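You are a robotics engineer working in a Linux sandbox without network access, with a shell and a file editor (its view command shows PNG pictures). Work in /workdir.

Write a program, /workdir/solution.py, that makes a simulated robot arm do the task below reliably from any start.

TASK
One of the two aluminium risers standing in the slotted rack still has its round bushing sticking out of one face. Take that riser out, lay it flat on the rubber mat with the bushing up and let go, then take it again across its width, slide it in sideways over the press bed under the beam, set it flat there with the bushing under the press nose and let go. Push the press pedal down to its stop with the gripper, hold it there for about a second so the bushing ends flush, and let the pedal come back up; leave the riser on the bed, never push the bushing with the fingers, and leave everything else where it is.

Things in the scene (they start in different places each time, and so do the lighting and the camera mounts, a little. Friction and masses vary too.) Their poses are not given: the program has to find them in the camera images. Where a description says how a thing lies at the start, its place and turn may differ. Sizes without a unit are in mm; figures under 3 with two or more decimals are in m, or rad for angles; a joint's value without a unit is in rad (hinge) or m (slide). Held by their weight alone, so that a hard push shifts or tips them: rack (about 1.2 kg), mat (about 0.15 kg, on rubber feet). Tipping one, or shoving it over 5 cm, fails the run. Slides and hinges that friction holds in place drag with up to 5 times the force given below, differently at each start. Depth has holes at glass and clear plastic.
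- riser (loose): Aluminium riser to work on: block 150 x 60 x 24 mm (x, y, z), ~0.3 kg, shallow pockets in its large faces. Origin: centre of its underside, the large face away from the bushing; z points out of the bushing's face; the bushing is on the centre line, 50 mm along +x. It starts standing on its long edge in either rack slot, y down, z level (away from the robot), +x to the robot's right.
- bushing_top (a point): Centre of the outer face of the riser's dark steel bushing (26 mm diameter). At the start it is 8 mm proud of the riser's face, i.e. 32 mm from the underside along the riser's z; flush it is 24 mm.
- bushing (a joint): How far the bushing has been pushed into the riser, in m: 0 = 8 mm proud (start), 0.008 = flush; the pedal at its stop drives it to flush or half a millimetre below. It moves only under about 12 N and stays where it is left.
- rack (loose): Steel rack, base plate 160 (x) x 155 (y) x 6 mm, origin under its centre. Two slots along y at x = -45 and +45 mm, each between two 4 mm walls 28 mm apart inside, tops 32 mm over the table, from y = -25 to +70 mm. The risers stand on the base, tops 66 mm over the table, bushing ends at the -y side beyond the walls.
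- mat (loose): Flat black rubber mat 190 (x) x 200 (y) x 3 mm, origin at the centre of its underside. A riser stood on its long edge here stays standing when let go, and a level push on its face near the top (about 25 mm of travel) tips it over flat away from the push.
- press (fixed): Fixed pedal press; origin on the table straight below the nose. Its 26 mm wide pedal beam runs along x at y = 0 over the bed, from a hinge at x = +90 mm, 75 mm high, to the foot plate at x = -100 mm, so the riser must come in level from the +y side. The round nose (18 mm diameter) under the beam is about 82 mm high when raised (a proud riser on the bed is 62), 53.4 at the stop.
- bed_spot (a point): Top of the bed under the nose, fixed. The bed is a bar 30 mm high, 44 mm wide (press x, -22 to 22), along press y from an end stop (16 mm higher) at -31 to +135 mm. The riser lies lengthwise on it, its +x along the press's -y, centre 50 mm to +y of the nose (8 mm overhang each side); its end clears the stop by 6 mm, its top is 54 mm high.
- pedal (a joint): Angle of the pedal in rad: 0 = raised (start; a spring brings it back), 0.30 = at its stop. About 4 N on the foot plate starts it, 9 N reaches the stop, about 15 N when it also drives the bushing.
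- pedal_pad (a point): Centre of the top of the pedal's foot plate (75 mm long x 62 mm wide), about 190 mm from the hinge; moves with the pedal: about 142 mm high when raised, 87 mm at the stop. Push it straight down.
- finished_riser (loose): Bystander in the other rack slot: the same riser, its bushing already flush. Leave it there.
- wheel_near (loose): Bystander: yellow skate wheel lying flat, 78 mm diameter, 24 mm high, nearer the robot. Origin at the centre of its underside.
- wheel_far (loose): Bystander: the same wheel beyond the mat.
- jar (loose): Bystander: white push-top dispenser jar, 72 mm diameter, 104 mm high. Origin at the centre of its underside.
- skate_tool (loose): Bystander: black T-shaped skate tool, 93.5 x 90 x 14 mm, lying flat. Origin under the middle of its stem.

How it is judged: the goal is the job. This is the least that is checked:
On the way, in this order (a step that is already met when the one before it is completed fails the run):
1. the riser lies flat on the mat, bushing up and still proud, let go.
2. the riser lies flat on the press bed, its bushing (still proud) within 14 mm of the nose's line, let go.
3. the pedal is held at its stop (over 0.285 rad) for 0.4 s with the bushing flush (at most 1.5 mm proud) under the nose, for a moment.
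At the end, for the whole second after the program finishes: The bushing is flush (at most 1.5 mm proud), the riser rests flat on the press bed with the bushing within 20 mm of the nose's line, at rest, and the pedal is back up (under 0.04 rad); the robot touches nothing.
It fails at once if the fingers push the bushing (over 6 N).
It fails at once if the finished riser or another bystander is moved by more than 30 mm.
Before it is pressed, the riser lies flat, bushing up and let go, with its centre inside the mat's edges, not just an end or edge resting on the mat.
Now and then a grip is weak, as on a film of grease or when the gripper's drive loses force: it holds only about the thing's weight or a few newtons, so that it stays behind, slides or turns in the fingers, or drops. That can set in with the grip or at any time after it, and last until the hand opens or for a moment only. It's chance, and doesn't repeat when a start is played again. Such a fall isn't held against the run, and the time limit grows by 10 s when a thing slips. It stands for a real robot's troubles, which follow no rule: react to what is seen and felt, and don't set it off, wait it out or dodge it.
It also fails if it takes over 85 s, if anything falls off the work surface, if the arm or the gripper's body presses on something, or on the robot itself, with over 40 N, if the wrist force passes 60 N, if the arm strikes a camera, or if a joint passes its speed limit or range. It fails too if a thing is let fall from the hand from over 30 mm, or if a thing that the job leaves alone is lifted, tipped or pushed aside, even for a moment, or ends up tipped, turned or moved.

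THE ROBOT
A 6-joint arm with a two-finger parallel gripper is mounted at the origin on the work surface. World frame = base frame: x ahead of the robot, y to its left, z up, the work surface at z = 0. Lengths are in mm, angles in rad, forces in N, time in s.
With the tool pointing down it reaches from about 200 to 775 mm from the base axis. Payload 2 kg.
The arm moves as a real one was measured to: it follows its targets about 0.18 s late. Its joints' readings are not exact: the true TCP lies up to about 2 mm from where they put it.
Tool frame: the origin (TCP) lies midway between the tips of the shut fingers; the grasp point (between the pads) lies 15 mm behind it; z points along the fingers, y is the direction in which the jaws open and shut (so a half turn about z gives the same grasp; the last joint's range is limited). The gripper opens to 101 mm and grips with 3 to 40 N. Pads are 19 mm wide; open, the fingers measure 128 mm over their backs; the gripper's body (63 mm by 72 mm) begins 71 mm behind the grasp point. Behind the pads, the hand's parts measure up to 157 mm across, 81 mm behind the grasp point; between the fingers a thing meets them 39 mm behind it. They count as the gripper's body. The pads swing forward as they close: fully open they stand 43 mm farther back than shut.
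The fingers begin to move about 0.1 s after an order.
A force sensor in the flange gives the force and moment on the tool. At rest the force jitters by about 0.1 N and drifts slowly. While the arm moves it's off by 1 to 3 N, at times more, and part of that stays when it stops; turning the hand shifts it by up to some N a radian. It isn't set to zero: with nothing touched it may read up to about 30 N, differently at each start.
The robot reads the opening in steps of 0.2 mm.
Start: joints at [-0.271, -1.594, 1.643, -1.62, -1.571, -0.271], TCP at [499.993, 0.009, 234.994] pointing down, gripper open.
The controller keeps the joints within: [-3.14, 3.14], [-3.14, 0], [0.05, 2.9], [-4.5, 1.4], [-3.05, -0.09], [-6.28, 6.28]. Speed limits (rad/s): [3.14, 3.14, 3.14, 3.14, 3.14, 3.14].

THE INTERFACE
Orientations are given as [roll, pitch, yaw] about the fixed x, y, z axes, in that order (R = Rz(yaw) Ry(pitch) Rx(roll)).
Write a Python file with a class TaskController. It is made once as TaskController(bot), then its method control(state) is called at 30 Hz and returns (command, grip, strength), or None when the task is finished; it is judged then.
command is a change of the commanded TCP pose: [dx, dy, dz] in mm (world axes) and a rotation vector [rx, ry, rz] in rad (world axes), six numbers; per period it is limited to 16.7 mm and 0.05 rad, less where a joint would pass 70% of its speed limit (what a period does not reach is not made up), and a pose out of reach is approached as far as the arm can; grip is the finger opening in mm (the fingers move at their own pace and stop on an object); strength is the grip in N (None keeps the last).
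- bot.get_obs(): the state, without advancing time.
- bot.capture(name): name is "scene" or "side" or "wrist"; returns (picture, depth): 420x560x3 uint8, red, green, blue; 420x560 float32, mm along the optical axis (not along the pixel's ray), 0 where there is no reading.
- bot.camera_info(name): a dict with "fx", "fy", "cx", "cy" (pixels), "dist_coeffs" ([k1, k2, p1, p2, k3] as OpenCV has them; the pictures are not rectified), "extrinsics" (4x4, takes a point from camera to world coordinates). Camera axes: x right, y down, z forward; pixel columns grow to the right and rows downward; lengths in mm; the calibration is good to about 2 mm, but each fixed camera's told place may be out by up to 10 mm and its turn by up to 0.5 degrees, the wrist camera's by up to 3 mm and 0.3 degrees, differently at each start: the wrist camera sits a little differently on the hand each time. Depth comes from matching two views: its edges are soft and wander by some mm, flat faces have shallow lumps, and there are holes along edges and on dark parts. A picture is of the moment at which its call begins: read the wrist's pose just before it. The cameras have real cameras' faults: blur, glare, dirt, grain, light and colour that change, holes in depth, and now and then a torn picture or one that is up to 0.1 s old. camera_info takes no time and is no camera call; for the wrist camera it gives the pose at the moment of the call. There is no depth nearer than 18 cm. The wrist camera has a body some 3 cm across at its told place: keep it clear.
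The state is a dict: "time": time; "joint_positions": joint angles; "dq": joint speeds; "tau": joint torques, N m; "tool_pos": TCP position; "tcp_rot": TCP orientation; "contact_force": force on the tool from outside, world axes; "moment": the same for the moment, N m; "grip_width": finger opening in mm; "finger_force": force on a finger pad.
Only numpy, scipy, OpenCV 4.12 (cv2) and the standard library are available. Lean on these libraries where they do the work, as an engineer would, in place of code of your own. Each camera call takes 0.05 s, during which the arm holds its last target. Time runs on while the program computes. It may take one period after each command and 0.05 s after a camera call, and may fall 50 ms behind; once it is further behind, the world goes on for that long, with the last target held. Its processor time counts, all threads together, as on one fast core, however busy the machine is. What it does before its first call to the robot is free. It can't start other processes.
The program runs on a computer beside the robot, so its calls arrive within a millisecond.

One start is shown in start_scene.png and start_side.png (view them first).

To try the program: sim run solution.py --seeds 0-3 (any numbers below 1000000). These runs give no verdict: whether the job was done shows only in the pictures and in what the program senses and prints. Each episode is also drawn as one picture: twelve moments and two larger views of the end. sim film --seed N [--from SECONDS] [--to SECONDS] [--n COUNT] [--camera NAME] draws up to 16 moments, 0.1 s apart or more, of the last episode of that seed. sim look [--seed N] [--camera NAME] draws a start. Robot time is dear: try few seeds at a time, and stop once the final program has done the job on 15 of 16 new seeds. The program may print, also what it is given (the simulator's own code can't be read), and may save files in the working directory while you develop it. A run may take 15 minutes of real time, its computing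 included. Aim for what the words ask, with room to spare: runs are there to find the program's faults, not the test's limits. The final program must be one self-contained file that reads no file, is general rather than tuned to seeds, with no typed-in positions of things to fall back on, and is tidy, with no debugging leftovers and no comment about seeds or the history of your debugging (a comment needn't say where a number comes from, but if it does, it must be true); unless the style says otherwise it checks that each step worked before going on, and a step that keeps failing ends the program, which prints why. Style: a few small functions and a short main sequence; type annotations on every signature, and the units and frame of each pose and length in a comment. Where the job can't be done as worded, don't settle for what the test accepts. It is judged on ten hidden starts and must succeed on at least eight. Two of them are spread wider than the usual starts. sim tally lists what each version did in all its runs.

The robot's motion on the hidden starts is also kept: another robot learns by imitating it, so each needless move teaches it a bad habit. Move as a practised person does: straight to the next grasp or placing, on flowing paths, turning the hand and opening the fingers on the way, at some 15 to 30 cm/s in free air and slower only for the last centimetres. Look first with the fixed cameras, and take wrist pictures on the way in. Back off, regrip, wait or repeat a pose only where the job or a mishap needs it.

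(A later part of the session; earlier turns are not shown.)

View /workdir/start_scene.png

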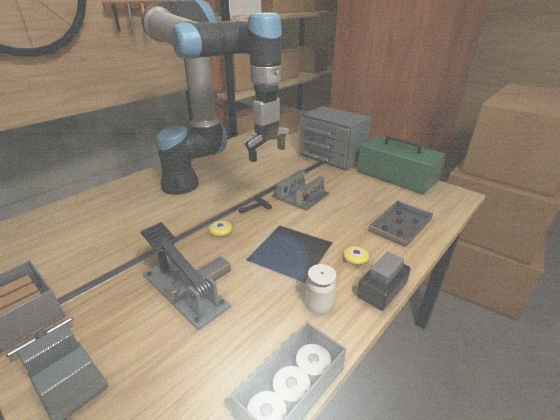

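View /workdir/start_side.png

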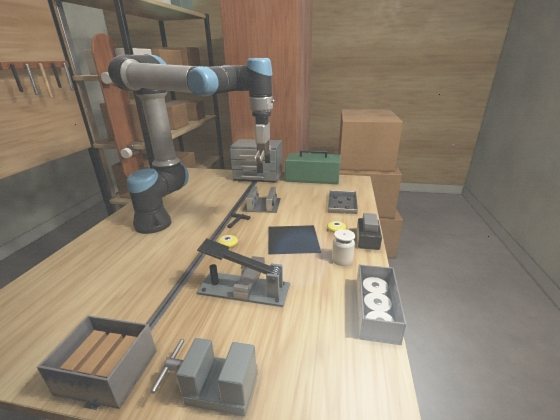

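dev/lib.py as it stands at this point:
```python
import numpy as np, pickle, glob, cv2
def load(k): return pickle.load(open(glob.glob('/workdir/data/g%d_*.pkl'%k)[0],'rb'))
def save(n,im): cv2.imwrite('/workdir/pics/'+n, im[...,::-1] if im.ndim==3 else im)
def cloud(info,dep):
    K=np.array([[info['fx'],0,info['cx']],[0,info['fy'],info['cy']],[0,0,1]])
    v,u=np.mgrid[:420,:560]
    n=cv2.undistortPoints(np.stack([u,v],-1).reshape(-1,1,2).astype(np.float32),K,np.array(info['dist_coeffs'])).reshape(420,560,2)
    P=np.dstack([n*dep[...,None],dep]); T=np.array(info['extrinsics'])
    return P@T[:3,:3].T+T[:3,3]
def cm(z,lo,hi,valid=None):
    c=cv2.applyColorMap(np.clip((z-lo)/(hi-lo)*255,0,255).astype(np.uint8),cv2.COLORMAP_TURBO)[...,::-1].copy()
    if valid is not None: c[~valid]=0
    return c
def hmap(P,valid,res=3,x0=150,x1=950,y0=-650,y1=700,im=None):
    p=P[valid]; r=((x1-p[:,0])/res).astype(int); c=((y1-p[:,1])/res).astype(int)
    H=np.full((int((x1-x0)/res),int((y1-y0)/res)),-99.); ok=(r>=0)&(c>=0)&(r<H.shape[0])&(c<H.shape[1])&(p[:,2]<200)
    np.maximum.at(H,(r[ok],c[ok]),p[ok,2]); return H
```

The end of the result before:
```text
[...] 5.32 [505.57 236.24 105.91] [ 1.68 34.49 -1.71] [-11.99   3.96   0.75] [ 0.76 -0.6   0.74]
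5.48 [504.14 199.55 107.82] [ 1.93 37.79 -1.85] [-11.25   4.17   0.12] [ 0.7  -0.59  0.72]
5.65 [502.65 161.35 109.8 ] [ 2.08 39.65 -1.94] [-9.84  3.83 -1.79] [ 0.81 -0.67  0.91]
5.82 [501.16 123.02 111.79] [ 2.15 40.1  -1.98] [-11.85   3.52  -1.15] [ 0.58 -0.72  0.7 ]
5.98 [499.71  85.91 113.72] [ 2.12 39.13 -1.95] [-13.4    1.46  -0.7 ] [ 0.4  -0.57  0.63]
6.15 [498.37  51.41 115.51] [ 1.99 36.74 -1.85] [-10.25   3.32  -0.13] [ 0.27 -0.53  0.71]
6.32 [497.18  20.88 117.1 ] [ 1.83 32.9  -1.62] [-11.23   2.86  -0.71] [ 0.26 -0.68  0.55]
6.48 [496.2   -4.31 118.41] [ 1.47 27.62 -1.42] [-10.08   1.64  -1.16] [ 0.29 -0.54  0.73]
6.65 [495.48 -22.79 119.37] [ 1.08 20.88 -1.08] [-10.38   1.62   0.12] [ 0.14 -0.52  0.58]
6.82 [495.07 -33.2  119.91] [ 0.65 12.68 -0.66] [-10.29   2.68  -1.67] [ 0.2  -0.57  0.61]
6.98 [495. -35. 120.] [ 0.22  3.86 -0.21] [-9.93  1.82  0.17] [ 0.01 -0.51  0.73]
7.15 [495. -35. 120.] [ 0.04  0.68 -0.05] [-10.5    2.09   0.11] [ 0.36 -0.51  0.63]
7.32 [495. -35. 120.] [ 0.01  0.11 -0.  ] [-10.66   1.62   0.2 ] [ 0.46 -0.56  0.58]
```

```bash
cd /workdir; cat > dev/v5.py <<'E'
from lib import *
rows=[]
for f in sorted(glob.glob('/workdir/data/e_*')):
    D=pickle.load(open(f,'rb')); S=D['shots']; r=D['r']; a=np.radians(r[3]); row=[]
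    for s in (S[0],S[6],S[-3],S[-2]):
        g=np.mgrid[-100:100,-90:90].astype(float); y,x=g
        W=np.stack([r[1]+np.cos(a)*x-np.sin(a)*y,r[2]+np.sin(a)*x+np.cos(a)*y,0*x+48],-1); T=s[2]['extrinsics']; C=(W-T[:3,3])@T[:3,:3]
        u=(C[...,0]/C[...,2]*s[2]['fx']+s[2]['cx']).astype('f'); v=(C[...,1]/C[...,2]*s[2]['fy']+s[2]['cy']).astype('f')
        row+= [cv2.remap(s[3],u,v,1), cv2.remap(cm(cloud(s[2],s[4])[...,2],-10,80,s[4]>0),u,v,0)]
    rows.append(np.hstack(row))
save('a.png',cv2.resize(np.vstack(rows),None,fx=1.3,fy=1.3))
E
python3 dev/v5.py
```

View /workdir/pics/a.png

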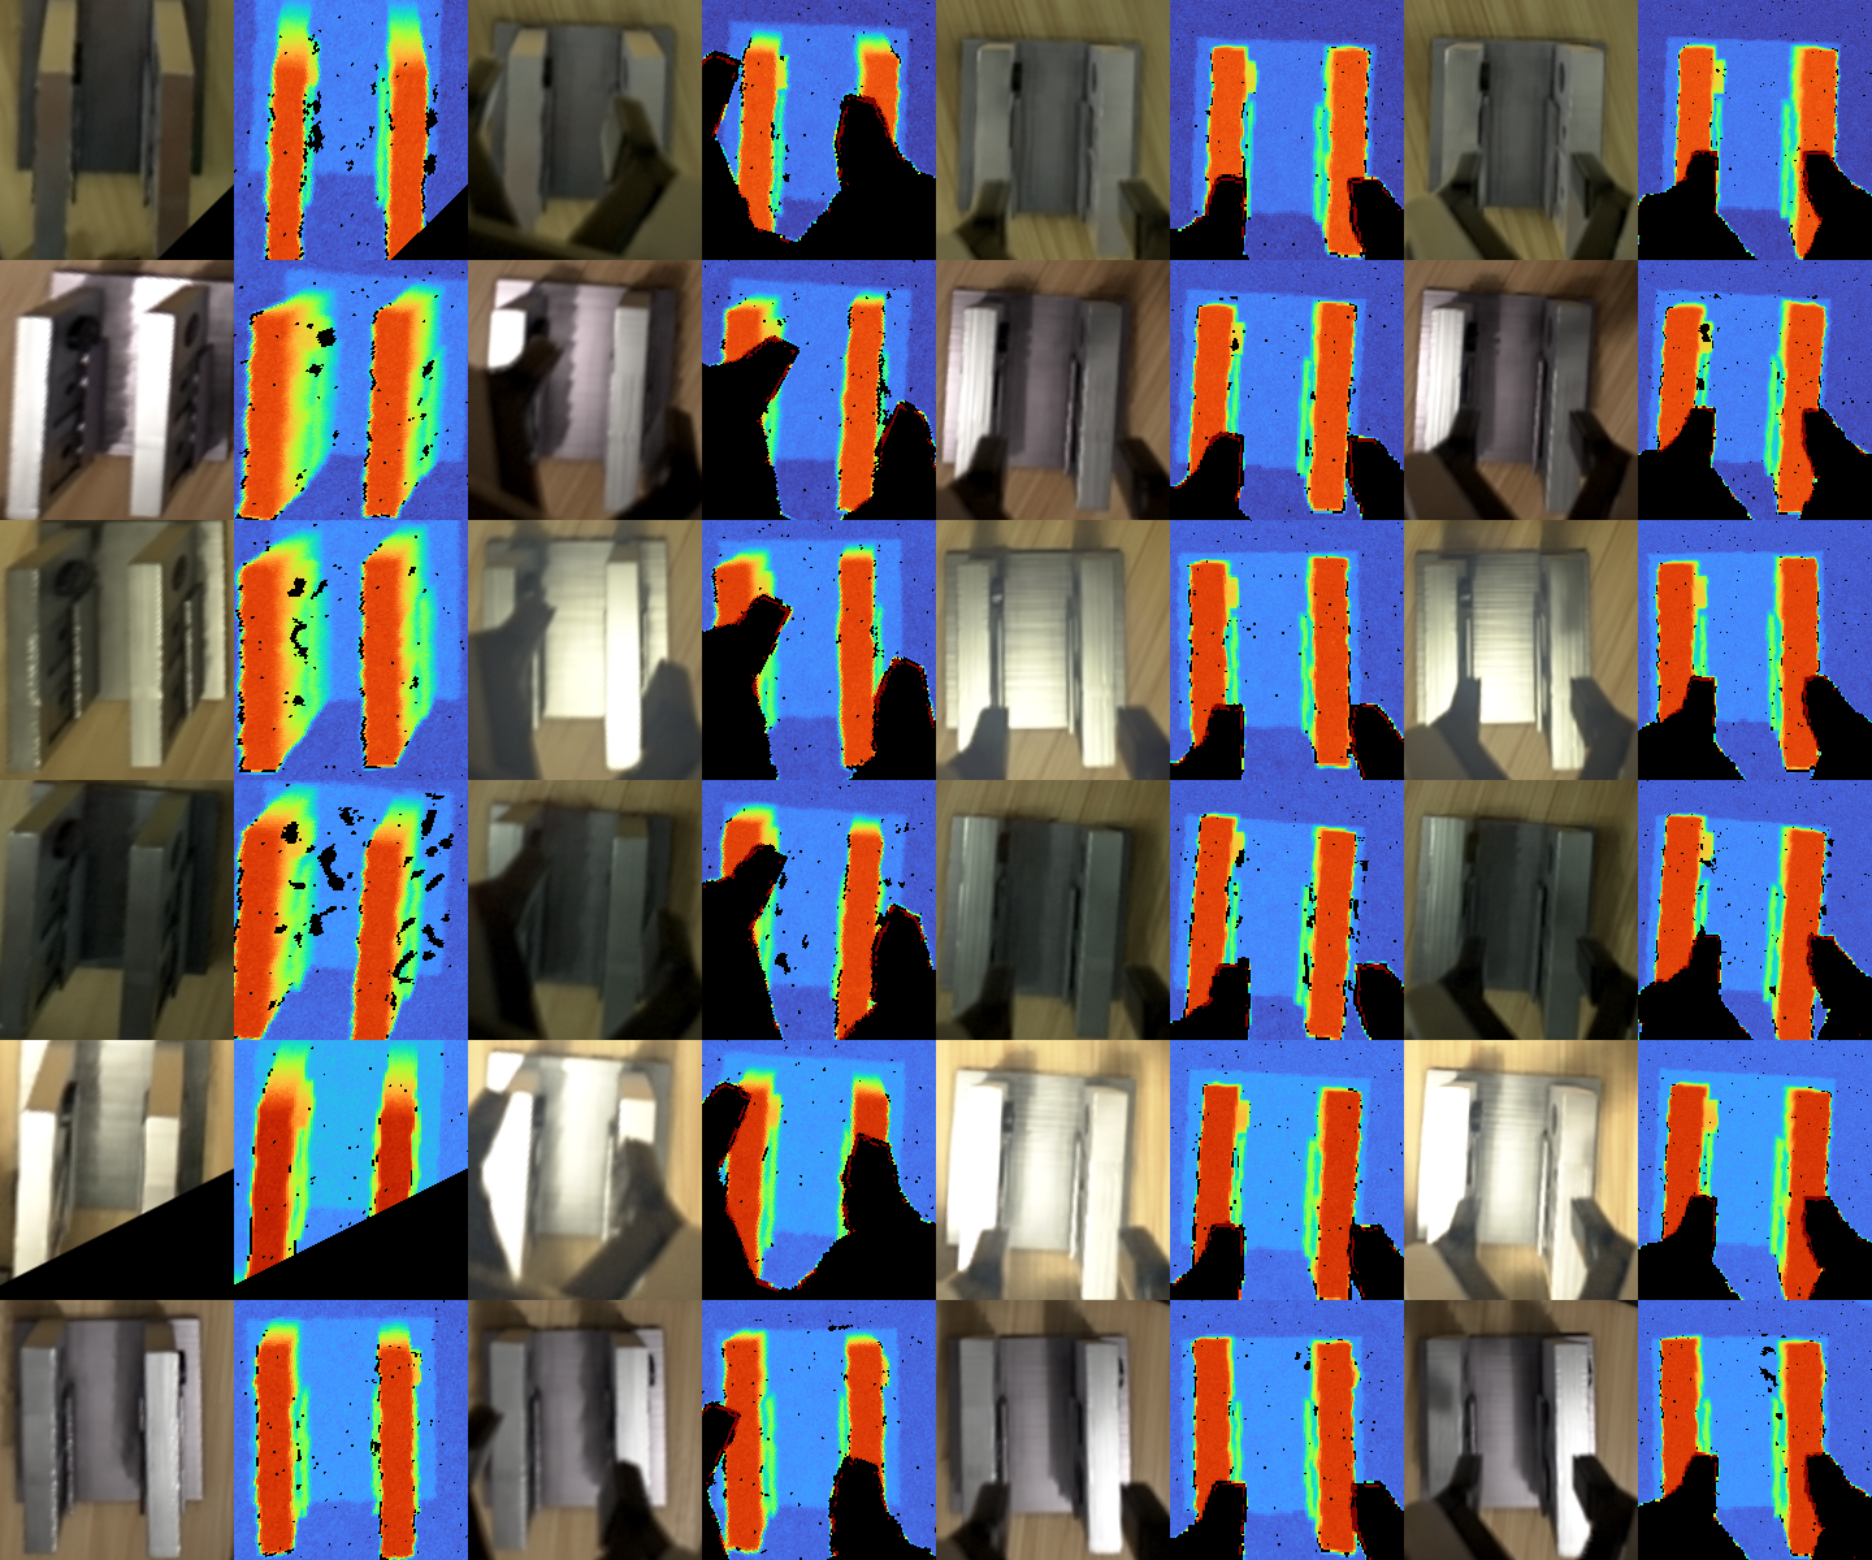

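```bash
cd /workdir; cat > solution.py <<'E'
"""Take the unfinished riser from the rack, lay it on the mat, load it into the press and press it.

Lengths are in mm, angles in rad, forces in N, times in s. A Pose is a 4x4 matrix that takes points
from a thing's frame to the world (robot base) frame. The frames of rack, mat and press are those
of the task. A "face" frame lies at the centre of the riser's upper face, whichever that is at the
moment: z points out of that face and x towards the bushing's end.
"""
from dataclasses import dataclass
from typing import Any, Callable, Generator, Optional

import cv2
import numpy as np
from scipy.optimize import least_squares
from scipy.spatial.transform import Rotation

Array = np.ndarray
Pose = np.ndarray
Command = tuple[Array, float, float]
Steps = Generator[Command, None, Any]
Template = Callable[[Array, Array], tuple[Array, Array]]

LENGTH, WIDTH, THICKNESS = 150.0, 60.0, 24.0  # riser, mm
BUSHING_X, PROUD = 50.0, 8.0  # bushing's place along the riser and its stick-out, mm
SLOT_X, RACK_TOP = 45.0, 66.0  # slots' centres and risers' tops, mm in the rack frame
MAT_TOP, BED_TOP = 3.0, 30.0  # mm over the table
BED_WIDTH, BED_START, BED_END = 44.0, -31.0, 135.0  # mm in the press frame
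HINGE_X, HINGE_Z, LEVER = 90.0, 75.0, 190.0  # pedal hinge in the press frame; hinge to pad, mm
PAD_UP, PAD_DOWN = 142.0, 87.0  # pedal pad's height when raised and at the stop, mm

DT = 1 / 30  # control period, s
FAST, CAREFUL, CREEP = 270.0, 110.0, 9.0  # mm/s
ACCELERATION, BRAKING = 1000.0, 600.0  # mm/s^2
TURN_RADIUS = 230.0  # mm of travel that a turn of 1 rad counts as
GRIP_FORCE, BUMP_FORCE, TOUCH_FORCE = 18.0, 15.0, 6.0  # N
LEAN = 0.35  # the hand leans back by this on the flat riser, to clear the press beam, rad

CELL = 5.0  # side of a map cell, mm
MAP_CORNER, MAP_SHAPE = np.array([180.0, -680.0]), (140, 272)  # world x, y in mm; cells
UNSEEN = -99.0


class Mishap(Exception):
    """A step went wrong in a way that a new look and another try may mend."""


class Failure(Exception):
    """The job cannot go on."""


# ---------------------------------------------------------------- geometry

def frame(x: float = 0, y: float = 0, z: float = 0,
          roll: float = 0, pitch: float = 0, yaw: float = 0) -> Pose:
    """Pose from a position (mm) and fixed-axis angles (rad), in the frame it is multiplied onto."""
    pose = np.eye(4)
    pose[:3, :3] = Rotation.from_euler("xyz", [roll, pitch, yaw]).as_matrix()
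    pose[:3, 3] = x, y, z
    return pose


def to_world(pose: Pose, points: Array) -> Array:
    """Points (mm) from the pose's frame to the world."""
    return points @ pose[:3, :3].T + pose[:3, 3]


def to_local(pose: Pose, points: Array) -> Array:
    """Points (mm) from the world to the pose's frame."""
    return (points - pose[:3, 3]) @ pose[:3, :3]


def yaw_of(pose: Pose) -> float:
    """Heading of the pose's x axis in the world, rad."""
    return float(np.arctan2(pose[1, 0], pose[0, 0]))


def raised(pose: Pose, height: float) -> Pose:
    """The pose moved along world z by height (mm)."""
    return frame(z=height) @ pose


def grid(xs: Any, ys: Any, zs: Any) -> Array:
    """All combinations of the coordinates (mm) as n x 3 points."""
    return np.stack(np.meshgrid(xs, ys, zs), -1).reshape(-1, 3).astype(float)


def fit_plane(points: Array, tolerances: tuple[float, ...]) -> Array:
    """(a, b, c) of z = ax + by + c through the points near z = 0, within ever tighter bands (mm)."""
    design, plane = np.c_[points[:, :2], np.ones(len(points))], np.zeros(3)
    for tolerance in tolerances:
        near = np.abs(points[:, 2] - design @ plane) < tolerance
        if near.sum() > 30:
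            plane = np.linalg.lstsq(design[near], points[near, 2], rcond=None)[0]
    return plane


def pad_setback(opening: float) -> float:
    """How far the fingertips stand behind the TCP at an opening (mm); they swing on 55 mm links."""
    return 54.9 - float(np.sqrt(55.0 ** 2 - (3.2 + opening / 2) ** 2))


def hand_at(face: Pose, x: float, y: float, z: float, opening: float, lean: float = 0) -> Pose:
    """TCP pose that has the fingertips at x, y, z (mm, face frame), the camera on the +x side."""
    return face @ frame(x, y, z, pitch=-lean) @ frame(z=-pad_setback(opening), roll=np.pi)


# ---------------------------------------------------------------- seeing

class View:
    """One picture with its depth as world points (mm), levelled so that the table is at z = 0."""

    def __init__(self, bot: Any, name: str) -> None:
        info = bot.camera_info(name)
        self.picture, depth = bot.capture(name)
        self.pose = np.array(info["extrinsics"], float)
        self.lens = np.array([[info["fx"], 0, info["cx"]], [0, info["fy"], info["cy"]], [0, 0, 1]])
        self.distortion = np.array(info["dist_coeffs"], float)
        rays = np.dstack([*cv2.initInverseRectificationMap(
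            self.lens, self.distortion, None, np.eye(3), depth.shape[::-1], cv2.CV_32FC1),
            np.ones_like(depth)]) if self.distortion.any() else self._pinhole_rays(depth.shape)
        self.points = cv2.transform(rays * depth[..., None], self.pose[:3])
        self.points[depth == 0] = np.nan
        step = cv2.morphologyEx(depth, cv2.MORPH_GRADIENT, np.ones((3, 3)))
        self.solid = step < 0.04 * depth  # neither a hole nor an edge's smear
        table = self.points[::6, ::6][self.solid[::6, ::6]]
        table = table[np.hypot(table[:, 0] - 500, table[:, 1]) < 550]
        a, b, c = fit_plane(table, (25, 8, 4, 2.5))
        self.points[..., 2] -= a * self.points[..., 0] + b * self.points[..., 1] + c
        self.pose[2, 3] -= a * self.pose[0, 3] + b * self.pose[1, 3] + c

    def _pinhole_rays(self, shape: tuple[int, int]) -> Array:
        """Each pixel's ray in the camera frame, scaled to z = 1."""
        rows, columns = np.indices(shape, np.float32)
        return cv2.transform(np.dstack([columns, rows, np.ones_like(rows)]),
                             np.linalg.inv(self.lens))

    def sample(self, image: Array, points: Array) -> Array:
        """An image's values at the pixels where the world points (n x 3, mm) appear, else NaN."""
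        local = to_local(self.pose, points)
        x, y = local[:, :2].T / np.maximum(local[:, 2], 1)
        square = x * x + y * y
        k1, k2, _, _, k3 = self.distortion
        scale = 1 + square * (k1 + square * (k2 + square * k3))
        column = np.rint(self.lens[0, 0] * x * scale + self.lens[0, 2]).astype(int)
        row = np.rint(self.lens[1, 1] * y * scale + self.lens[1, 2]).astype(int)
        inside = ((square < 3) & (scale > 0.8) & (column >= 0) & (column < image.shape[1])
                  & (row >= 0) & (row < image.shape[0]))
        values = np.full((len(points), *image.shape[2:]), np.nan)
        values[inside] = image[row[inside], column[inside]]
        return values

    def heights(self, pose: Pose, points: Array) -> Array:
        """Height of what is seen in the direction of each point; all in mm in the pose's frame."""
        return to_local(pose, self.sample(self.points, to_world(pose, points)))[:, 2]


def map_cells(points: Array) -> tuple[Array, Array]:
    """Row and column of the map cell under each world point (mm); outliers go to the border."""
    cells = np.rint((points[:, :2] - MAP_CORNER) / CELL).astype(int)
    return tuple(np.clip(cells, 0, np.array(MAP_SHAPE) - 1).T)


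def height_map(views: list[View]) -> Array:
    """The greatest height (mm) seen in each map cell, below the level of the robot's hand."""
    heights = np.full(MAP_SHAPE, UNSEEN, np.float32)
    for view in views:
        points = view.points[view.solid]
        points = points[points[:, 2] < 170]
        np.maximum.at(heights, map_cells(points), points[:, 2])
    return heights


def darkness_map(views: list[View]) -> Array:
    """For each map cell, 1 where the table top looks black and 0 where it looks like wood."""
    cells = np.indices(MAP_SHAPE).reshape(2, -1).T * CELL + MAP_CORNER
    points = np.c_[cells, np.full(len(cells), MAT_TOP)]
    total, count = np.zeros(len(cells)), np.zeros(len(cells))
    for view in views:
        red = view.sample(view.picture[..., 0], points)
        level = np.abs(view.sample(view.points[..., 2], points)) < 10
        total[level] += np.clip(2 - 2.5 * red[level] / np.median(red[level]), 0, 1)
        count += level
    return (total / np.maximum(count, 1)).reshape(MAP_SHAPE).astype(np.float32)


def rack_template(x: Array, y: Array) -> tuple[Array, Array]:
    """Height of the loaded rack at x, y (mm, rack frame), and where that is to be compared."""
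    risers = (np.abs(np.abs(x) - SLOT_X) < 14) & (np.abs(y) < LENGTH / 2)
    return np.where(risers, 62.0, 3.0), (np.abs(x) < 95) & (np.abs(y) < 95)


def press_template(x: Array, y: Array) -> tuple[Array, Array]:
    """Height of the press at x, y (mm, press frame), and where that is to be compared."""
    z = np.where((np.abs(x) < BED_WIDTH / 2) & (y > BED_START) & (y < BED_END), BED_TOP, 0)
    pedal = (np.abs(y) < np.where(x > -55, 14, 31)) & (x > -125) & (x < 100)
    z = np.where(pedal, PAD_UP - 0.31 * (x + 88), z)
    z = np.where((np.abs(x - HINGE_X) < 15) & (np.abs(y) < 30), 90, z)
    return z, (np.abs(x) < 145) & (y > -60) & (y < 70) | (np.abs(x) < 50) & (y > 0) & (y < 160)


def mat_template(x: Array, y: Array) -> tuple[Array, Array]:
    """Darkness of the mat at x, y (mm, mat frame), and where that is to be compared."""
    return 1.0 * ((np.abs(x) < 95) & (np.abs(y) < 100)), (np.abs(x) < 115) & (np.abs(y) < 120)


def search(name: str, seen: Array, template: Template, yaw_range: float) -> Pose:
    """The pose on the table, turned by up to yaw_range (rad), at which a template fits a map best."""
    seen = np.maximum(seen, 0)
    x, y = np.mgrid[-170:171:CELL, -170:171:CELL]
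    best = (-np.inf, 0.0, 0.0, 0.0)
    for yaw in np.arange(-yaw_range, yaw_range, 0.1):
        values, mask = template(np.cos(yaw) * x + np.sin(yaw) * y, np.cos(yaw) * y - np.sin(yaw) * x)
        values = values * mask
        match, excess = (cv2.filter2D(image, -1, kernel.astype(np.float32),
                                      borderType=cv2.BORDER_CONSTANT)
                         for image, kernel in ((seen, values), (seen * seen, mask)))
        _, score, _, (column, row) = cv2.minMaxLoc((2 * match - excess) / (values ** 2).sum())
        best = max(best, (score, *(MAP_CORNER + CELL * np.array([row, column])), yaw))
    if best[0] < 0.25:
        raise Mishap(f"the {name} was not found")
    return frame(best[1], best[2], yaw=best[3])


def fit_face(view: View, guess: Pose, length: float, width: float,
             may_tilt: bool = False) -> Optional[Pose]:
    """Refine the pose of a flat rectangle (length along x, width along y, mm); None if not there.

    Where the plane is seen lies inside the rectangle, where something lower is seen lies outside;
    holes and things in front say nothing.
    """
    half = np.array([length, width]) / 2
    probes = grid(np.arange(-half[0] - 25, half[0] + 25, 1.5),
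                  np.arange(-half[1] - 22, half[1] + 22, 1.5), 0)
    seen = to_local(guess, view.sample(view.points, to_world(guess, probes)))
    if may_tilt:
        a, b, c = fit_plane(seen[(np.abs(probes[:, :2]) < half).all(1)], (9, 5, 3, 2))
        guess = guess @ frame(z=c, roll=np.arctan(b), pitch=-np.arctan(a))
    heights = view.heights(guess, probes)
    on, lower = np.abs(heights) < 4.5, heights <= -4.5
    if on.sum() < 200:
        return None
    points, sign = probes[on | lower, :2], np.where(on, 1.0, -1.0)[on | lower]

    def misfit(shift: Array) -> Array:
        cos, sin = np.cos(shift[2] / 100), np.sin(shift[2] / 100)
        beyond = np.abs((points - shift[:2]) @ np.array([[cos, -sin], [sin, cos]])) - half
        return np.maximum(sign * np.maximum(beyond[:, 0], beyond[:, 1]) + 0.75, 0)

    fit = least_squares(misfit, np.zeros(3), loss="cauchy", f_scale=3, xtol=1e-3, ftol=1e-3)
    wrong = fit.fun > 3
    if wrong.sum() > 0.2 * on.sum():
        return None
    return guess @ frame(fit.x[0], fit.x[1], yaw=fit.x[2] / 100)


def median_of(values: Array) -> float:
    """Median of the readings that exist; NaN if there are none."""
    values = values[np.isfinite(values)]
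    return float(np.median(values)) if len(values) else np.nan


def side_bump(view: View, face: Pose, side: int = 1) -> float:
    """How much higher (mm) the strip beside a standing riser is at the bushing than next to it."""
    ys = side * (THICKNESS / 2 + np.array([4.0, 5.0, 6.0, 7.0]))
    ridge, beside = (view.heights(face, grid(BUSHING_X + np.array(xs), ys, -19))
                     for xs in (np.arange(-7, 8), [-21, -20, -19, 19, 20, 21, 22]))
    bump = median_of(np.maximum(ridge, -50)) - median_of(np.maximum(beside, -50))
    return float(np.nan_to_num(bump))


def top_bump(view: View, face: Pose) -> float:
    """How far (mm) the bushing stands over the face of a flat riser; NaN if it cannot be seen."""
    around = np.linspace(0, 2 * np.pi, 60)
    ring = np.c_[BUSHING_X + 9 * np.cos(around), 9 * np.sin(around), np.full(60, PROUD)]
    heights = view.heights(face, ring)
    return median_of(heights[np.abs(heights) < 12])


@dataclass
class Riser:
    """How the riser lies."""
    face: Pose  # of its upper face
    side: int  # standing with the bushing on the face's +y (1) or -y (-1) side; 0 if it lies flat


@dataclass
class Bench:
    """What is known of the scene; world poses."""
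    rack: Pose
    mat: Pose
    press: Pose
    background: Array  # height map (mm) of the start


def survey(bot: Any) -> Bench:
    """Find rack, mat and press from where the arm stands."""
    views = [View(bot, name) for name in ("scene", "side", "wrist")]
    heights = height_map(views)
    bench = Bench(search("rack", heights, rack_template, 1.2),
                  search("mat", darkness_map(views), mat_template, 0.8),
                  search("press", heights, press_template, 1.3), heights)
    refine_press(views[-1], bench)
    return bench


def refine_press(view: View, bench: Bench) -> bool:
    """Correct the press's pose by the outline of its bed, if that can be seen."""
    length = BED_END - BED_START
    bed = frame(y=BED_START + length / 2, z=BED_TOP, yaw=np.pi / 2)
    found = fit_face(view, bench.press @ bed, length, BED_WIDTH)
    if found is not None:
        bench.press = found @ np.linalg.inv(bed)
    return found is not None


def find_lost_riser(view: View, bench: Bench) -> Optional[Riser]:
    """The riser wherever it fell: the largest upward face that was not there at the start."""
    points = view.points[view.solid]
    points = points[(points[:, 2] > 12) & (points[:, 2] < 125)]
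    points = points[points[:, 2] > cv2.dilate(bench.background, np.ones((3, 3)))[map_cells(points)] + 10]
    cells, new = map_cells(points), np.zeros(MAP_SHAPE, np.uint8)
    new[cells] = 1
    count, labels, stats, _ = cv2.connectedComponentsWithStats(
        cv2.morphologyEx(new, cv2.MORPH_OPEN, np.ones((3, 3))))
    for label in 1 + np.argsort(-stats[1:count, cv2.CC_STAT_AREA])[:3]:
        face, width = upper_face(points[labels[cells] == label])
        face = fit_face(view, face, LENGTH, width, may_tilt=True)
        riser = None if face is None else find_bushing(view, face, width)
        if riser is not None:
            return riser
    return None


def upper_face(points: Array) -> tuple[Pose, float]:
    """Rough pose and width (mm) of the riser's upward face among its world points (mm)."""
    triples = points[np.random.default_rng(0).integers(len(points), size=(150, 3))]
    normals = np.cross(triples[:, 1] - triples[:, 0], triples[:, 2] - triples[:, 0])
    normals /= np.linalg.norm(normals, axis=1, keepdims=True) + 1e-9
    near = np.abs(points @ normals.T - (triples[:, 0] * normals).sum(1)) < 2
    points = points[near[:, np.argmax(near.sum(0) * (np.abs(normals[:, 2]) > 0.75))]]
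    along, _, up = np.linalg.svd(points - points.mean(0), full_matrices=False)[2]
    face = frame(*points.mean(0))
    up = up * np.sign(up[2])
    face[:3, :3] = np.c_[along, np.cross(up, along), up]
    low, high = np.percentile(to_local(face, points), [1, 99], axis=0)
    return face @ frame(*(low + high) / 2), WIDTH if high[1] - low[1] > 40 else THICKNESS


def find_bushing(view: View, face: Pose, width: float) -> Optional[Riser]:
    """Settle which end and side of a fitted face the proud bushing is on; None if it isn't seen."""
    ends = (face, face @ frame(yaw=np.pi))
    if width == WIDTH:
        options = [(np.nan_to_num(top_bump(view, end)), Riser(end, 0)) for end in ends]
    else:
        options = [(side_bump(view, end, side), Riser(end, side)) for end in ends for side in (1, -1)]
    bump, riser = max(options, key=lambda option: option[0])
    return riser if bump > 4 else None


# ---------------------------------------------------------------- moving

class Arm:
    """Smooth, guarded motion. The moves are generators that yield one command a period."""

    def __init__(self, bot: Any) -> None:
        self.bot = bot
        self.state = bot.get_obs()
        self.target = self.pose()  # commanded TCP pose
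        self.velocity = np.zeros(6)  # world; mm/s, and rad/s times TURN_RADIUS
        self.opening = float(self.state["grip_width"])  # commanded, mm
        self.held = 0.0  # width of what the fingers should be holding, mm
        self.rest_force = np.array(self.state["contact_force"])  # follows the sensor's offset, N

    def pose(self) -> Pose:
        """Measured TCP pose."""
        return frame(*self.state["tool_pos"], *self.state["tcp_rot"])

    def force(self) -> Array:
        """Contact force on the tool, N, world axes."""
        return self.state["contact_force"] - self.rest_force

    def step(self, shift: Array, turn: Array = np.zeros(3)) -> Steps:
        """Move the target for one period (mm and rad, world axes) and check the grip."""
        self.target[:3, 3] += shift
        self.target[:3, :3] = Rotation.from_rotvec(turn).as_matrix() @ self.target[:3, :3]
        yield np.r_[shift, turn], self.opening, GRIP_FORCE
        if self.held and self.state["grip_width"] < self.held - 6:
            raise Mishap("the riser slipped out of the fingers")

    def wait(self, duration: float) -> Steps:
        """Hold the target for a time (s)."""
        self.velocity[:] = 0
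        for _ in range(round(duration / DT)):
            yield from self.step(np.zeros(3))

    def halt(self) -> Steps:
        """Pull the target, which runs ahead of the arm, back to where the arm is."""
        self.velocity[:] = 0
        back = self.state["tool_pos"] - self.target[:3, 3]
        parts = int(np.linalg.norm(back) / 14) + 1
        for _ in range(parts):
            yield from self.step(back / parts)

    def glide(self, goal: Pose, speed: float = FAST, blend: float = 0.05) -> Steps:
        """Head for a TCP pose at up to speed (mm/s); hand over to the next move blend (mm) short."""
        while True:
            turn = Rotation.from_matrix(goal[:3, :3] @ self.target[:3, :3].T).as_rotvec()
            way = np.r_[goal[:3, 3] - self.target[:3, 3], turn * TURN_RADIUS]
            distance = max(np.linalg.norm(way[:3]), np.linalg.norm(way[3:]))
            if distance <= blend:
                return
            pace = min(speed, np.sqrt(2 * BRAKING * distance + (BRAKING * DT) ** 2) - BRAKING * DT / 2,
                       distance / DT)
            change = way / distance * pace - self.velocity
            size = max(np.linalg.norm(change[:3]), np.linalg.norm(change[3:]), 1e-9)
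            self.velocity += change * min(1, ACCELERATION * DT / size)
            yield from self.step(self.velocity[:3] * DT, self.velocity[3:] * DT / TURN_RADIUS)
            if np.linalg.norm(self.force()) > BUMP_FORCE:
                yield from self.halt()
                raise Mishap("the hand bumped into something")
            self.rest_force += 0.1 * self.force()

    def touch_down(self, travel: float) -> Steps:
        """Creep down by up to travel (mm) until something carries the load."""
        self.velocity[:] = 0
        for _ in range(int(travel / (CREEP * DT))):
            if self.force()[2] > TOUCH_FORCE:
                break
            yield from self.step(np.array([0, 0, -CREEP * DT]))
        yield from self.halt()

    def grasp(self, width: float) -> Steps:
        """Close the fingers on something width (mm) across."""
        self.opening = 0.0
        for _ in range(30):
            before = self.state["grip_width"]
            yield from self.wait(DT)
            if self.state["finger_force"] > GRIP_FORCE / 2 and before - self.state["grip_width"] < 0.3:
                break
        if abs(self.state["grip_width"] - width) > 5:
            raise Mishap("the fingers did not close on the riser")
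        self.held = width

    def release(self, opening: float) -> Steps:
        """Open the fingers to opening (mm); returns as soon as they are clear of what they held."""
        clear = min(self.state["grip_width"] + 6, opening - 1)
        self.held, self.opening = 0.0, opening
        for _ in range(30):
            if self.state["grip_width"] >= clear:
                break
            yield from self.wait(DT)
        self.rest_force = np.array(self.state["contact_force"])

    def look(self) -> View:
        """A wrist picture."""
        return View(self.bot, "wrist")


# ---------------------------------------------------------------- the job

def edge_grip(face: Pose) -> Pose:
    """TCP pose that holds a standing riser across its thickness, well clear of the bushing."""
    return hand_at(face, 2, 0, -25, THICKNESS)


def flat_grip(face: Pose) -> Pose:
    """TCP pose that holds a flat riser across its width."""
    return hand_at(face, 2, 0, -17, WIDTH, LEAN)


def on_mat(bench: Bench, y: float, z: float) -> Pose:
    """Face pose in line with the press bed, y (mm) beside the mat's centre and z (mm) over it."""
    return frame(*bench.mat[:2, 3], yaw=yaw_of(bench.press) - np.pi / 2) @ frame(0, y, MAT_TOP + z)


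def on_bed(bench: Bench) -> Pose:
    """Face pose of the riser on the bed, a little shy of the end stop."""
    return bench.press @ frame(y=BUSHING_X + 1.5, z=BED_TOP + THICKNESS, yaw=-np.pi / 2)


def choose_riser(arm: Arm, bench: Bench) -> Steps:
    """Fly to the rack, and return the Riser whose bushing is proud."""
    arm.opening = 54.0
    middle = bench.rack @ frame(z=RACK_TOP, yaw=-np.pi / 2)
    slots = [middle @ frame(y=y) for y in (-SLOT_X, SLOT_X)]
    yield from arm.glide(hand_at(middle, 0, 18, 85, arm.opening), blend=8)
    for _ in range(4):
        view = arm.look()
        faces = [fit_face(view, slot, LENGTH, THICKNESS) for slot in slots]
        if all(face is not None for face in faces):
            bumps = [side_bump(view, face) for face in faces]
            if abs(bumps[0] - bumps[1]) > 6:
                return Riser(faces[int(np.argmax(bumps))], 1)
        yield from arm.glide(hand_at(middle, 0, 45, 70, arm.opening), blend=3)
        yield from arm.wait(0.1)
    raise Failure("could not tell which riser's bushing is proud")


def take_standing(arm: Arm, riser: Riser) -> Steps:
    """Grasp the standing riser, after a last look on the way in."""
    arm.opening = 54.0
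    yield from arm.glide(raised(edge_grip(riser.face), 55), blend=1)
    face = fit_face(arm.look(), riser.face, LENGTH, THICKNESS)
    if face is None:
        raise Mishap("the riser is not where it was seen")
    riser.face = face
    yield from arm.glide(raised(edge_grip(face), 30), CAREFUL, blend=10)
    yield from arm.glide(edge_grip(face), CAREFUL)
    yield from arm.grasp(THICKNESS)


def leave_rack(arm: Arm, bench: Bench, riser: Riser) -> Steps:
    """Lift the riser over the slot's walls and, if it is in the rack, draw it past its neighbour."""
    x, y, _ = to_local(bench.rack, riser.face[:3, 3])
    lifted = raised(edge_grip(riser.face), 34)
    yield from arm.glide(lifted, CAREFUL, blend=10)
    if abs(x) < 110 and abs(y) < LENGTH:
        yield from arm.glide(frame(*-bench.rack[:3, 1] * (y + LENGTH + 20)) @ lifted, blend=45)


def set_down(arm: Arm, goal: Pose) -> Steps:
    """Lower the held riser to a TCP pose at which it should rest, feeling for the support."""
    yield from arm.glide(raised(goal, 3), CAREFUL)
    yield from arm.touch_down(7)


def tip_over(arm: Arm, riser: Riser) -> Steps:
    """Push the standing riser over with the inside of one finger; returns its expected face."""
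    opening, travel = 72.0, 28.0  # mm
    yield from arm.release(opening)
    y = -riser.side * ((opening - THICKNESS) / 2 + travel)
    yield from arm.glide(hand_at(riser.face, 2, y / 3, -12, opening), 80, blend=5)
    yield from arm.glide(hand_at(riser.face, 2, y, -12, opening), 80)
    return riser.face @ frame(y=-riser.side * (THICKNESS + WIDTH) / 2, z=THICKNESS - WIDTH)


def lay_on_mat(arm: Arm, bench: Bench, riser: Riser) -> Steps:
    """Bring the riser to the mat and leave it flat there; returns its expected face."""
    if riser.side:
        yield from take_standing(arm, riser)
        yield from leave_rack(arm, bench, riser)
        stand = on_mat(bench, riser.side * 30, WIDTH)
        yield from arm.glide(raised(edge_grip(stand), 18), blend=12)
        yield from set_down(arm, edge_grip(stand))
        face = yield from tip_over(arm, Riser(stand, riser.side))
    else:
        yield from take_flat(arm, riser)
        face = on_mat(bench, 0, THICKNESS)
        yield from arm.glide(raised(flat_grip(face), 30), blend=12)
        yield from set_down(arm, flat_grip(face))
        yield from arm.release(84)
    arm.opening = 84.0
    yield from arm.glide(flat_grip(face) @ frame(z=-55), blend=2)
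    return face


def take_flat(arm: Arm, riser: Riser) -> Steps:
    """Grasp the flat riser across its width and lift it to the level at which it enters the press."""
    arm.opening = 84.0
    grip = flat_grip(riser.face)
    yield from arm.glide(grip @ frame(z=-30), blend=10)
    yield from arm.glide(grip, CAREFUL)
    yield from arm.grasp(WIDTH)
    yield from arm.glide(raised(grip, max(BED_TOP + THICKNESS + 10 - riser.face[2, 3], 8)),
                         CAREFUL, blend=8)


def load_press(arm: Arm, bench: Bench, riser: Riser) -> Steps:
    """Slide the flat riser in under the beam, leave it on the bed; returns its expected face."""
    yield from take_flat(arm, riser)
    face = on_bed(bench)
    hover = raised(face, 9)
    yield from arm.glide(flat_grip(hover @ frame(x=-85)), blend=30)
    yield from arm.glide(flat_grip(hover), 150, blend=3)
    yield from set_down(arm, flat_grip(face))
    yield from arm.release(78)
    yield from arm.glide(flat_grip(face) @ frame(z=-135), blend=6)
    return face


def check_riser(arm: Arm, bench: Bench, expected: Optional[Pose]) -> Steps:
    """Return the Riser: from a glance if it lies flat where expected, else from higher up."""
    for _ in range(2 if expected is not None else 0):
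        view = arm.look()
        face = fit_face(view, expected, LENGTH, WIDTH, may_tilt=True)
        if face is not None and top_bump(view, face) > 4:
            if to_local(bench.press, face[:3, 3])[1] > BED_END:
                refine_press(view, bench)
            return Riser(face, 0)
        yield from arm.wait(0.2)
    raise Failure("riser lost")


def pad_pose(bench: Bench, height: float) -> Pose:
    """TCP pose with the shut fingertips on the arc of the pedal pad, at a height (mm)."""
    x = HINGE_X - np.sqrt(LEVER ** 2 - (min(height, PAD_UP) - HINGE_Z) ** 2)
    return bench.press @ frame(x, 0, height, roll=np.pi, yaw=-np.pi / 2)


def work_pedal(arm: Arm, bench: Bench) -> Steps:
    """Push the pedal to its stop, hold it there and let it come back up."""
    arm.opening = 0.0
    yield from arm.glide(pad_pose(bench, PAD_UP + 24), blend=16)
    yield from arm.glide(pad_pose(bench, PAD_UP + 6), CAREFUL, blend=3)
    arm.velocity[:] = 0
    height = arm.target[2, 3]
    while height > PAD_DOWN - 5:
        height -= DT * float(np.clip(4 * (height - PAD_DOWN - 2), 6, 60))
        yield from arm.step(pad_pose(bench, height)[:3, 3] - arm.target[:3, 3])
        if arm.force()[2] > 28:
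            break
    yield from arm.halt()
    yield from arm.wait(1.1)
    while height < PAD_UP + 25:
        height += DT * 80
        yield from arm.step(pad_pose(bench, height)[:3, 3] - arm.target[:3, 3])
    yield from arm.wait(0.3)
    arm.look()


def job(arm: Arm) -> Steps:
    """The main sequence."""
    bench = survey(arm.bot)
    riser = yield from choose_riser(arm, bench)
    expected = yield from lay_on_mat(arm, bench, riser)
    riser = yield from check_riser(arm, bench, expected)
    expected = yield from load_press(arm, bench, riser)
    riser = yield from check_riser(arm, bench, expected)
    yield from work_pedal(arm, bench)


class TaskController:
    """Runs the job one control period at a time."""

    def __init__(self, bot: Any) -> None:
        cv2.setNumThreads(1)
        self.arm = Arm(bot)
        self.steps = job(self.arm)

    def control(self, state: dict) -> Optional[Command]:
        """The next command, or None when the job is done or given up."""
        self.arm.state = state
        try:
            return next(self.steps, None)
        except (Failure, Mishap) as reason:
            print(f"Stopped: {reason}.")
            return None
E
cat > dev/tail.py <<'E'

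# ======== dev instrumentation
import pickle as _pk, time as _tm, sys as _sys, inspect as _ins
np.set_printoptions(precision=1,suppress=True,linewidth=170)
_T={'t':0}
def _fmt(r):
    if isinstance(r,np.ndarray) and r.shape==(4,4): return '%s %s'%(r[:3,3],np.degrees(Rotation.from_matrix(r[:3,:3]).as_euler('xyz')))
    if isinstance(r,Riser): return 'Riser %s side %d'%(_fmt(r.face),r.side)
    if isinstance(r,float): return '%.1f'%r
    return str(r)[:80]
def _wrap(n):
    f=globals()[n]
    if _ins.isgeneratorfunction(f):
        def g(*a,**k):
            print('%.2f > %s'%(_T['t'],n)); _T['ph']=n
            try: return (yield from f(*a,**k))
            except Mishap as e: print('%.2f ! %s in %s'%(_T['t'],e,n)); raise
    else:
        def g(*a,**k):
            t=_tm.process_time(); r=f(*a,**k); print('     %s -> %s  (%.0f ms)'%(n,_fmt(r),1e3*(_tm.process_time()-t))); return r
    globals()[n]=g
for _n,_f in list(globals().items()):
    if _ins.isgeneratorfunction(_f) or _n in ('search','fit_face','side_bump','top_bump','find_lost_riser'): _wrap(_n)
class _Bot:
    def __init__(s,b): s.b=b; s.shots=[]; s.last=None
    def get_obs(s): return s.b.get_obs()
    def camera_info(s,n): s.last=s.b.camera_info(n); return s.last
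    def capture(s,n):
        r=s.b.capture(n); s.shots.append((n,_T['t'],s.last,r[0],r[1].copy())); return r
_Base=TaskController
class TaskController(_Base):
    def __init__(s,bot): s.bot=_Bot(bot); super().__init__(s.bot); s.log=[]
    def control(s,st):
        _T['t']=st['time']; s.log.append((st,s.arm.target.copy(),s.arm.rest_force.copy(),_T.get('ph')))
        try: r=super().control(st)
        except Exception:
            import traceback; traceback.print_exc(file=_sys.stdout); r=None
        if r is not None and 'inject' in globals(): r=inject(s,st,r)
        if r is None:
            for n in ('scene','side','wrist'): s.bot.camera_info(n); s.bot.capture(n)
            k='%d'%abs(int(s.log[0][0]['contact_force']@[1e4,1e2,1])); print('LOG',k)
            _pk.dump(dict(log=s.log,shots=s.bot.shots),open('/workdir/data/r_%s.pkl'%k,'wb'))
        return r
E
cat > dev/run.sh <<'E'
cd /workdir; cat solution.py dev/tail.py $2 > dev/inst.py; sim run dev/inst.py --seeds $1 | tee dev/last.txt
E
cat > dev/off.py <<'E'
import sys; sys.path.insert(0,'/workdir')
from lib import *
exec(open('/workdir/solution.py').read()+open('/workdir/dev/tail.py').read())
class FB:
    def __init__(s,d): s.d=d
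    def camera_info(s,n): return s.d[n][0]
    def capture(s,n): return s.d[n][1],s.d[n][2].copy()
def view(shot): return View(FB({shot[0]:shot[2:]}),shot[0])
def run(k): return pickle.load(open('/workdir/data/r_%s.pkl'%k,'rb'))
E
cat > dev/t1.py <<'E'
from off import *
for k in range(12):
    d=load(k); t=_tm.time() if 0 else None
    print(k); survey(FB({n:d[n][0] for n in ('scene','side','wrist')}))
E
python3 dev/t1.py
```

```text
0
     search -> [510. 430.   0.] [0. 0. 0.]  (81 ms)
     search -> [525. 115.   0.] [ 0.   0.  -5.7]  (53 ms)
     search -> [ 460. -375.    0.] [  0.    0.  -40.1]  (85 ms)
     fit_face -> [ 488.8 -331.4   30. ] [ 0.   0.  51.8]  (7 ms)
1
     search -> [500. 355.   0.] [  0.    0.  -11.5]  (78 ms)
     search -> [450. 105.   0.] [ 0.   0.  22.9]  (52 ms)
     search -> [ 490. -195.    0.] [0.  0.  5.7]  (85 ms)
     fit_face -> [ 485.3 -147.4   30. ] [ 0.   0.  93.2]  (6 ms)
2
     search -> [575. 205.   0.] [ 0.   0.  -5.7]  (76 ms)
     search -> [615. -30.   0.] [ 0.   0.  17.2]  (51 ms)
     search -> [ 485. -325.    0.] [ 0.   0.  -5.7]  (83 ms)
     fit_face -> [ 482.7 -272.7   30. ] [ 0.   0.  86.7]  (7 ms)
3
     search -> [480. 325.   0.] [  0.    0.  -22.9]  (77 ms)
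     search -> [460. -60.   0.] [ 0.   0.  -5.7]  (52 ms)
     search -> [ 470. -410.    0.] [  0.    0.  -17.2]  (83 ms)
     fit_face -> [ 480.1 -363.    30. ] [ 0.   0.  73.2]  (6 ms)
4
     search -> [450. 405.   0.] [ 0.   0.  17.2]  (77 ms)
     search -> [640.  55.   0.] [ 0.   0.  11.5]  (51 ms)
     search -> [ 565. -255.    0.] [  0.    0.  -28.6]  (82 ms)
     fit_face -> [ 587.3 -209.6   30. ] [ 0.   0.  61.6]  (5 ms)
5
     search -> [485. 300.   0.] [  0.    0.  -28.6]  (76 ms)
     search -> [645. -10.   0.] [ 0.   0.  17.2]  (52 ms)
     search -> [ 540. -225.    0.] [0.  0.  5.7]  (83 ms)
     fit_face -> [ 532.  -173.5   30. ] [ 0.   0.  94.9]  (6 ms)
6
     search -> [485. 375.   0.] [0. 0. 0.]  (77 ms)
     search -> [445.  60.   0.] [ 0.   0.  22.9]  (50 ms)
     search -> [ 560. -350.    0.] [ 0.   0.  -5.7]  (84 ms)
     fit_face -> [ 562.1 -296.7   30. ] [ 0.   0.  86.7]  (6 ms)
7
     search -> [590. 290.   0.] [ 0.   0.  -5.7]  (75 ms)
     search -> [580.  45.   0.] [  0.    0.  -11.5]  (50 ms)
     search -> [ 520. -270.    0.] [ 0.   0.  17.2]  (83 ms)
     fit_face -> [ 507.2 -219.1   30. ] [  0.   0. 108.]  (6 ms)
8
     search -> [515. 225.   0.] [ 0.   0.  11.5]  (74 ms)
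     search -> [520. -15.   0.] [ 0.   0.  -5.7]  (51 ms)
     search -> [ 525. -320.    0.] [  0.    0.  -28.6]  (82 ms)
     fit_face -> [ 548.6 -276.9   30. ] [ 0.   0.  60.1]  (5 ms)
9
     search -> [530. 240.   0.] [  0.    0.  -11.5]  (76 ms)
     search -> [580.   5.   0.] [  0.    0.  -17.2]  (50 ms)
     search -> [ 565. -250.    0.] [ 0.   0.  22.9]  (86 ms)
     fit_face -> [ 544.6 -200.6   30. ] [  0.    0.  109.4]  (6 ms)
10
     search -> [580. 380.   0.] [  0.    0.  -22.9]  (76 ms)
     search -> [445. -50.   0.] [ 0.   0.  17.2]  (49 ms)
     search -> [ 480. -360.    0.] [  0.    0.  -40.1]  (80 ms)
     fit_face -> [ 508.2 -321.1   30. ] [ 0.   0.  52.1]  (6 ms)
11
     search -> [505. 270.   0.] [ 0.   0.  11.5]  (73 ms)
     search -> [555. -35.   0.] [0.  0.  5.7]  (49 ms)
     search -> [ 600. -325.    0.] [  0.    0.  -22.9]  (82 ms)
     fit_face -> [ 615.7 -276.9   30. ] [ 0.   0.  67.6]  (6 ms)
```

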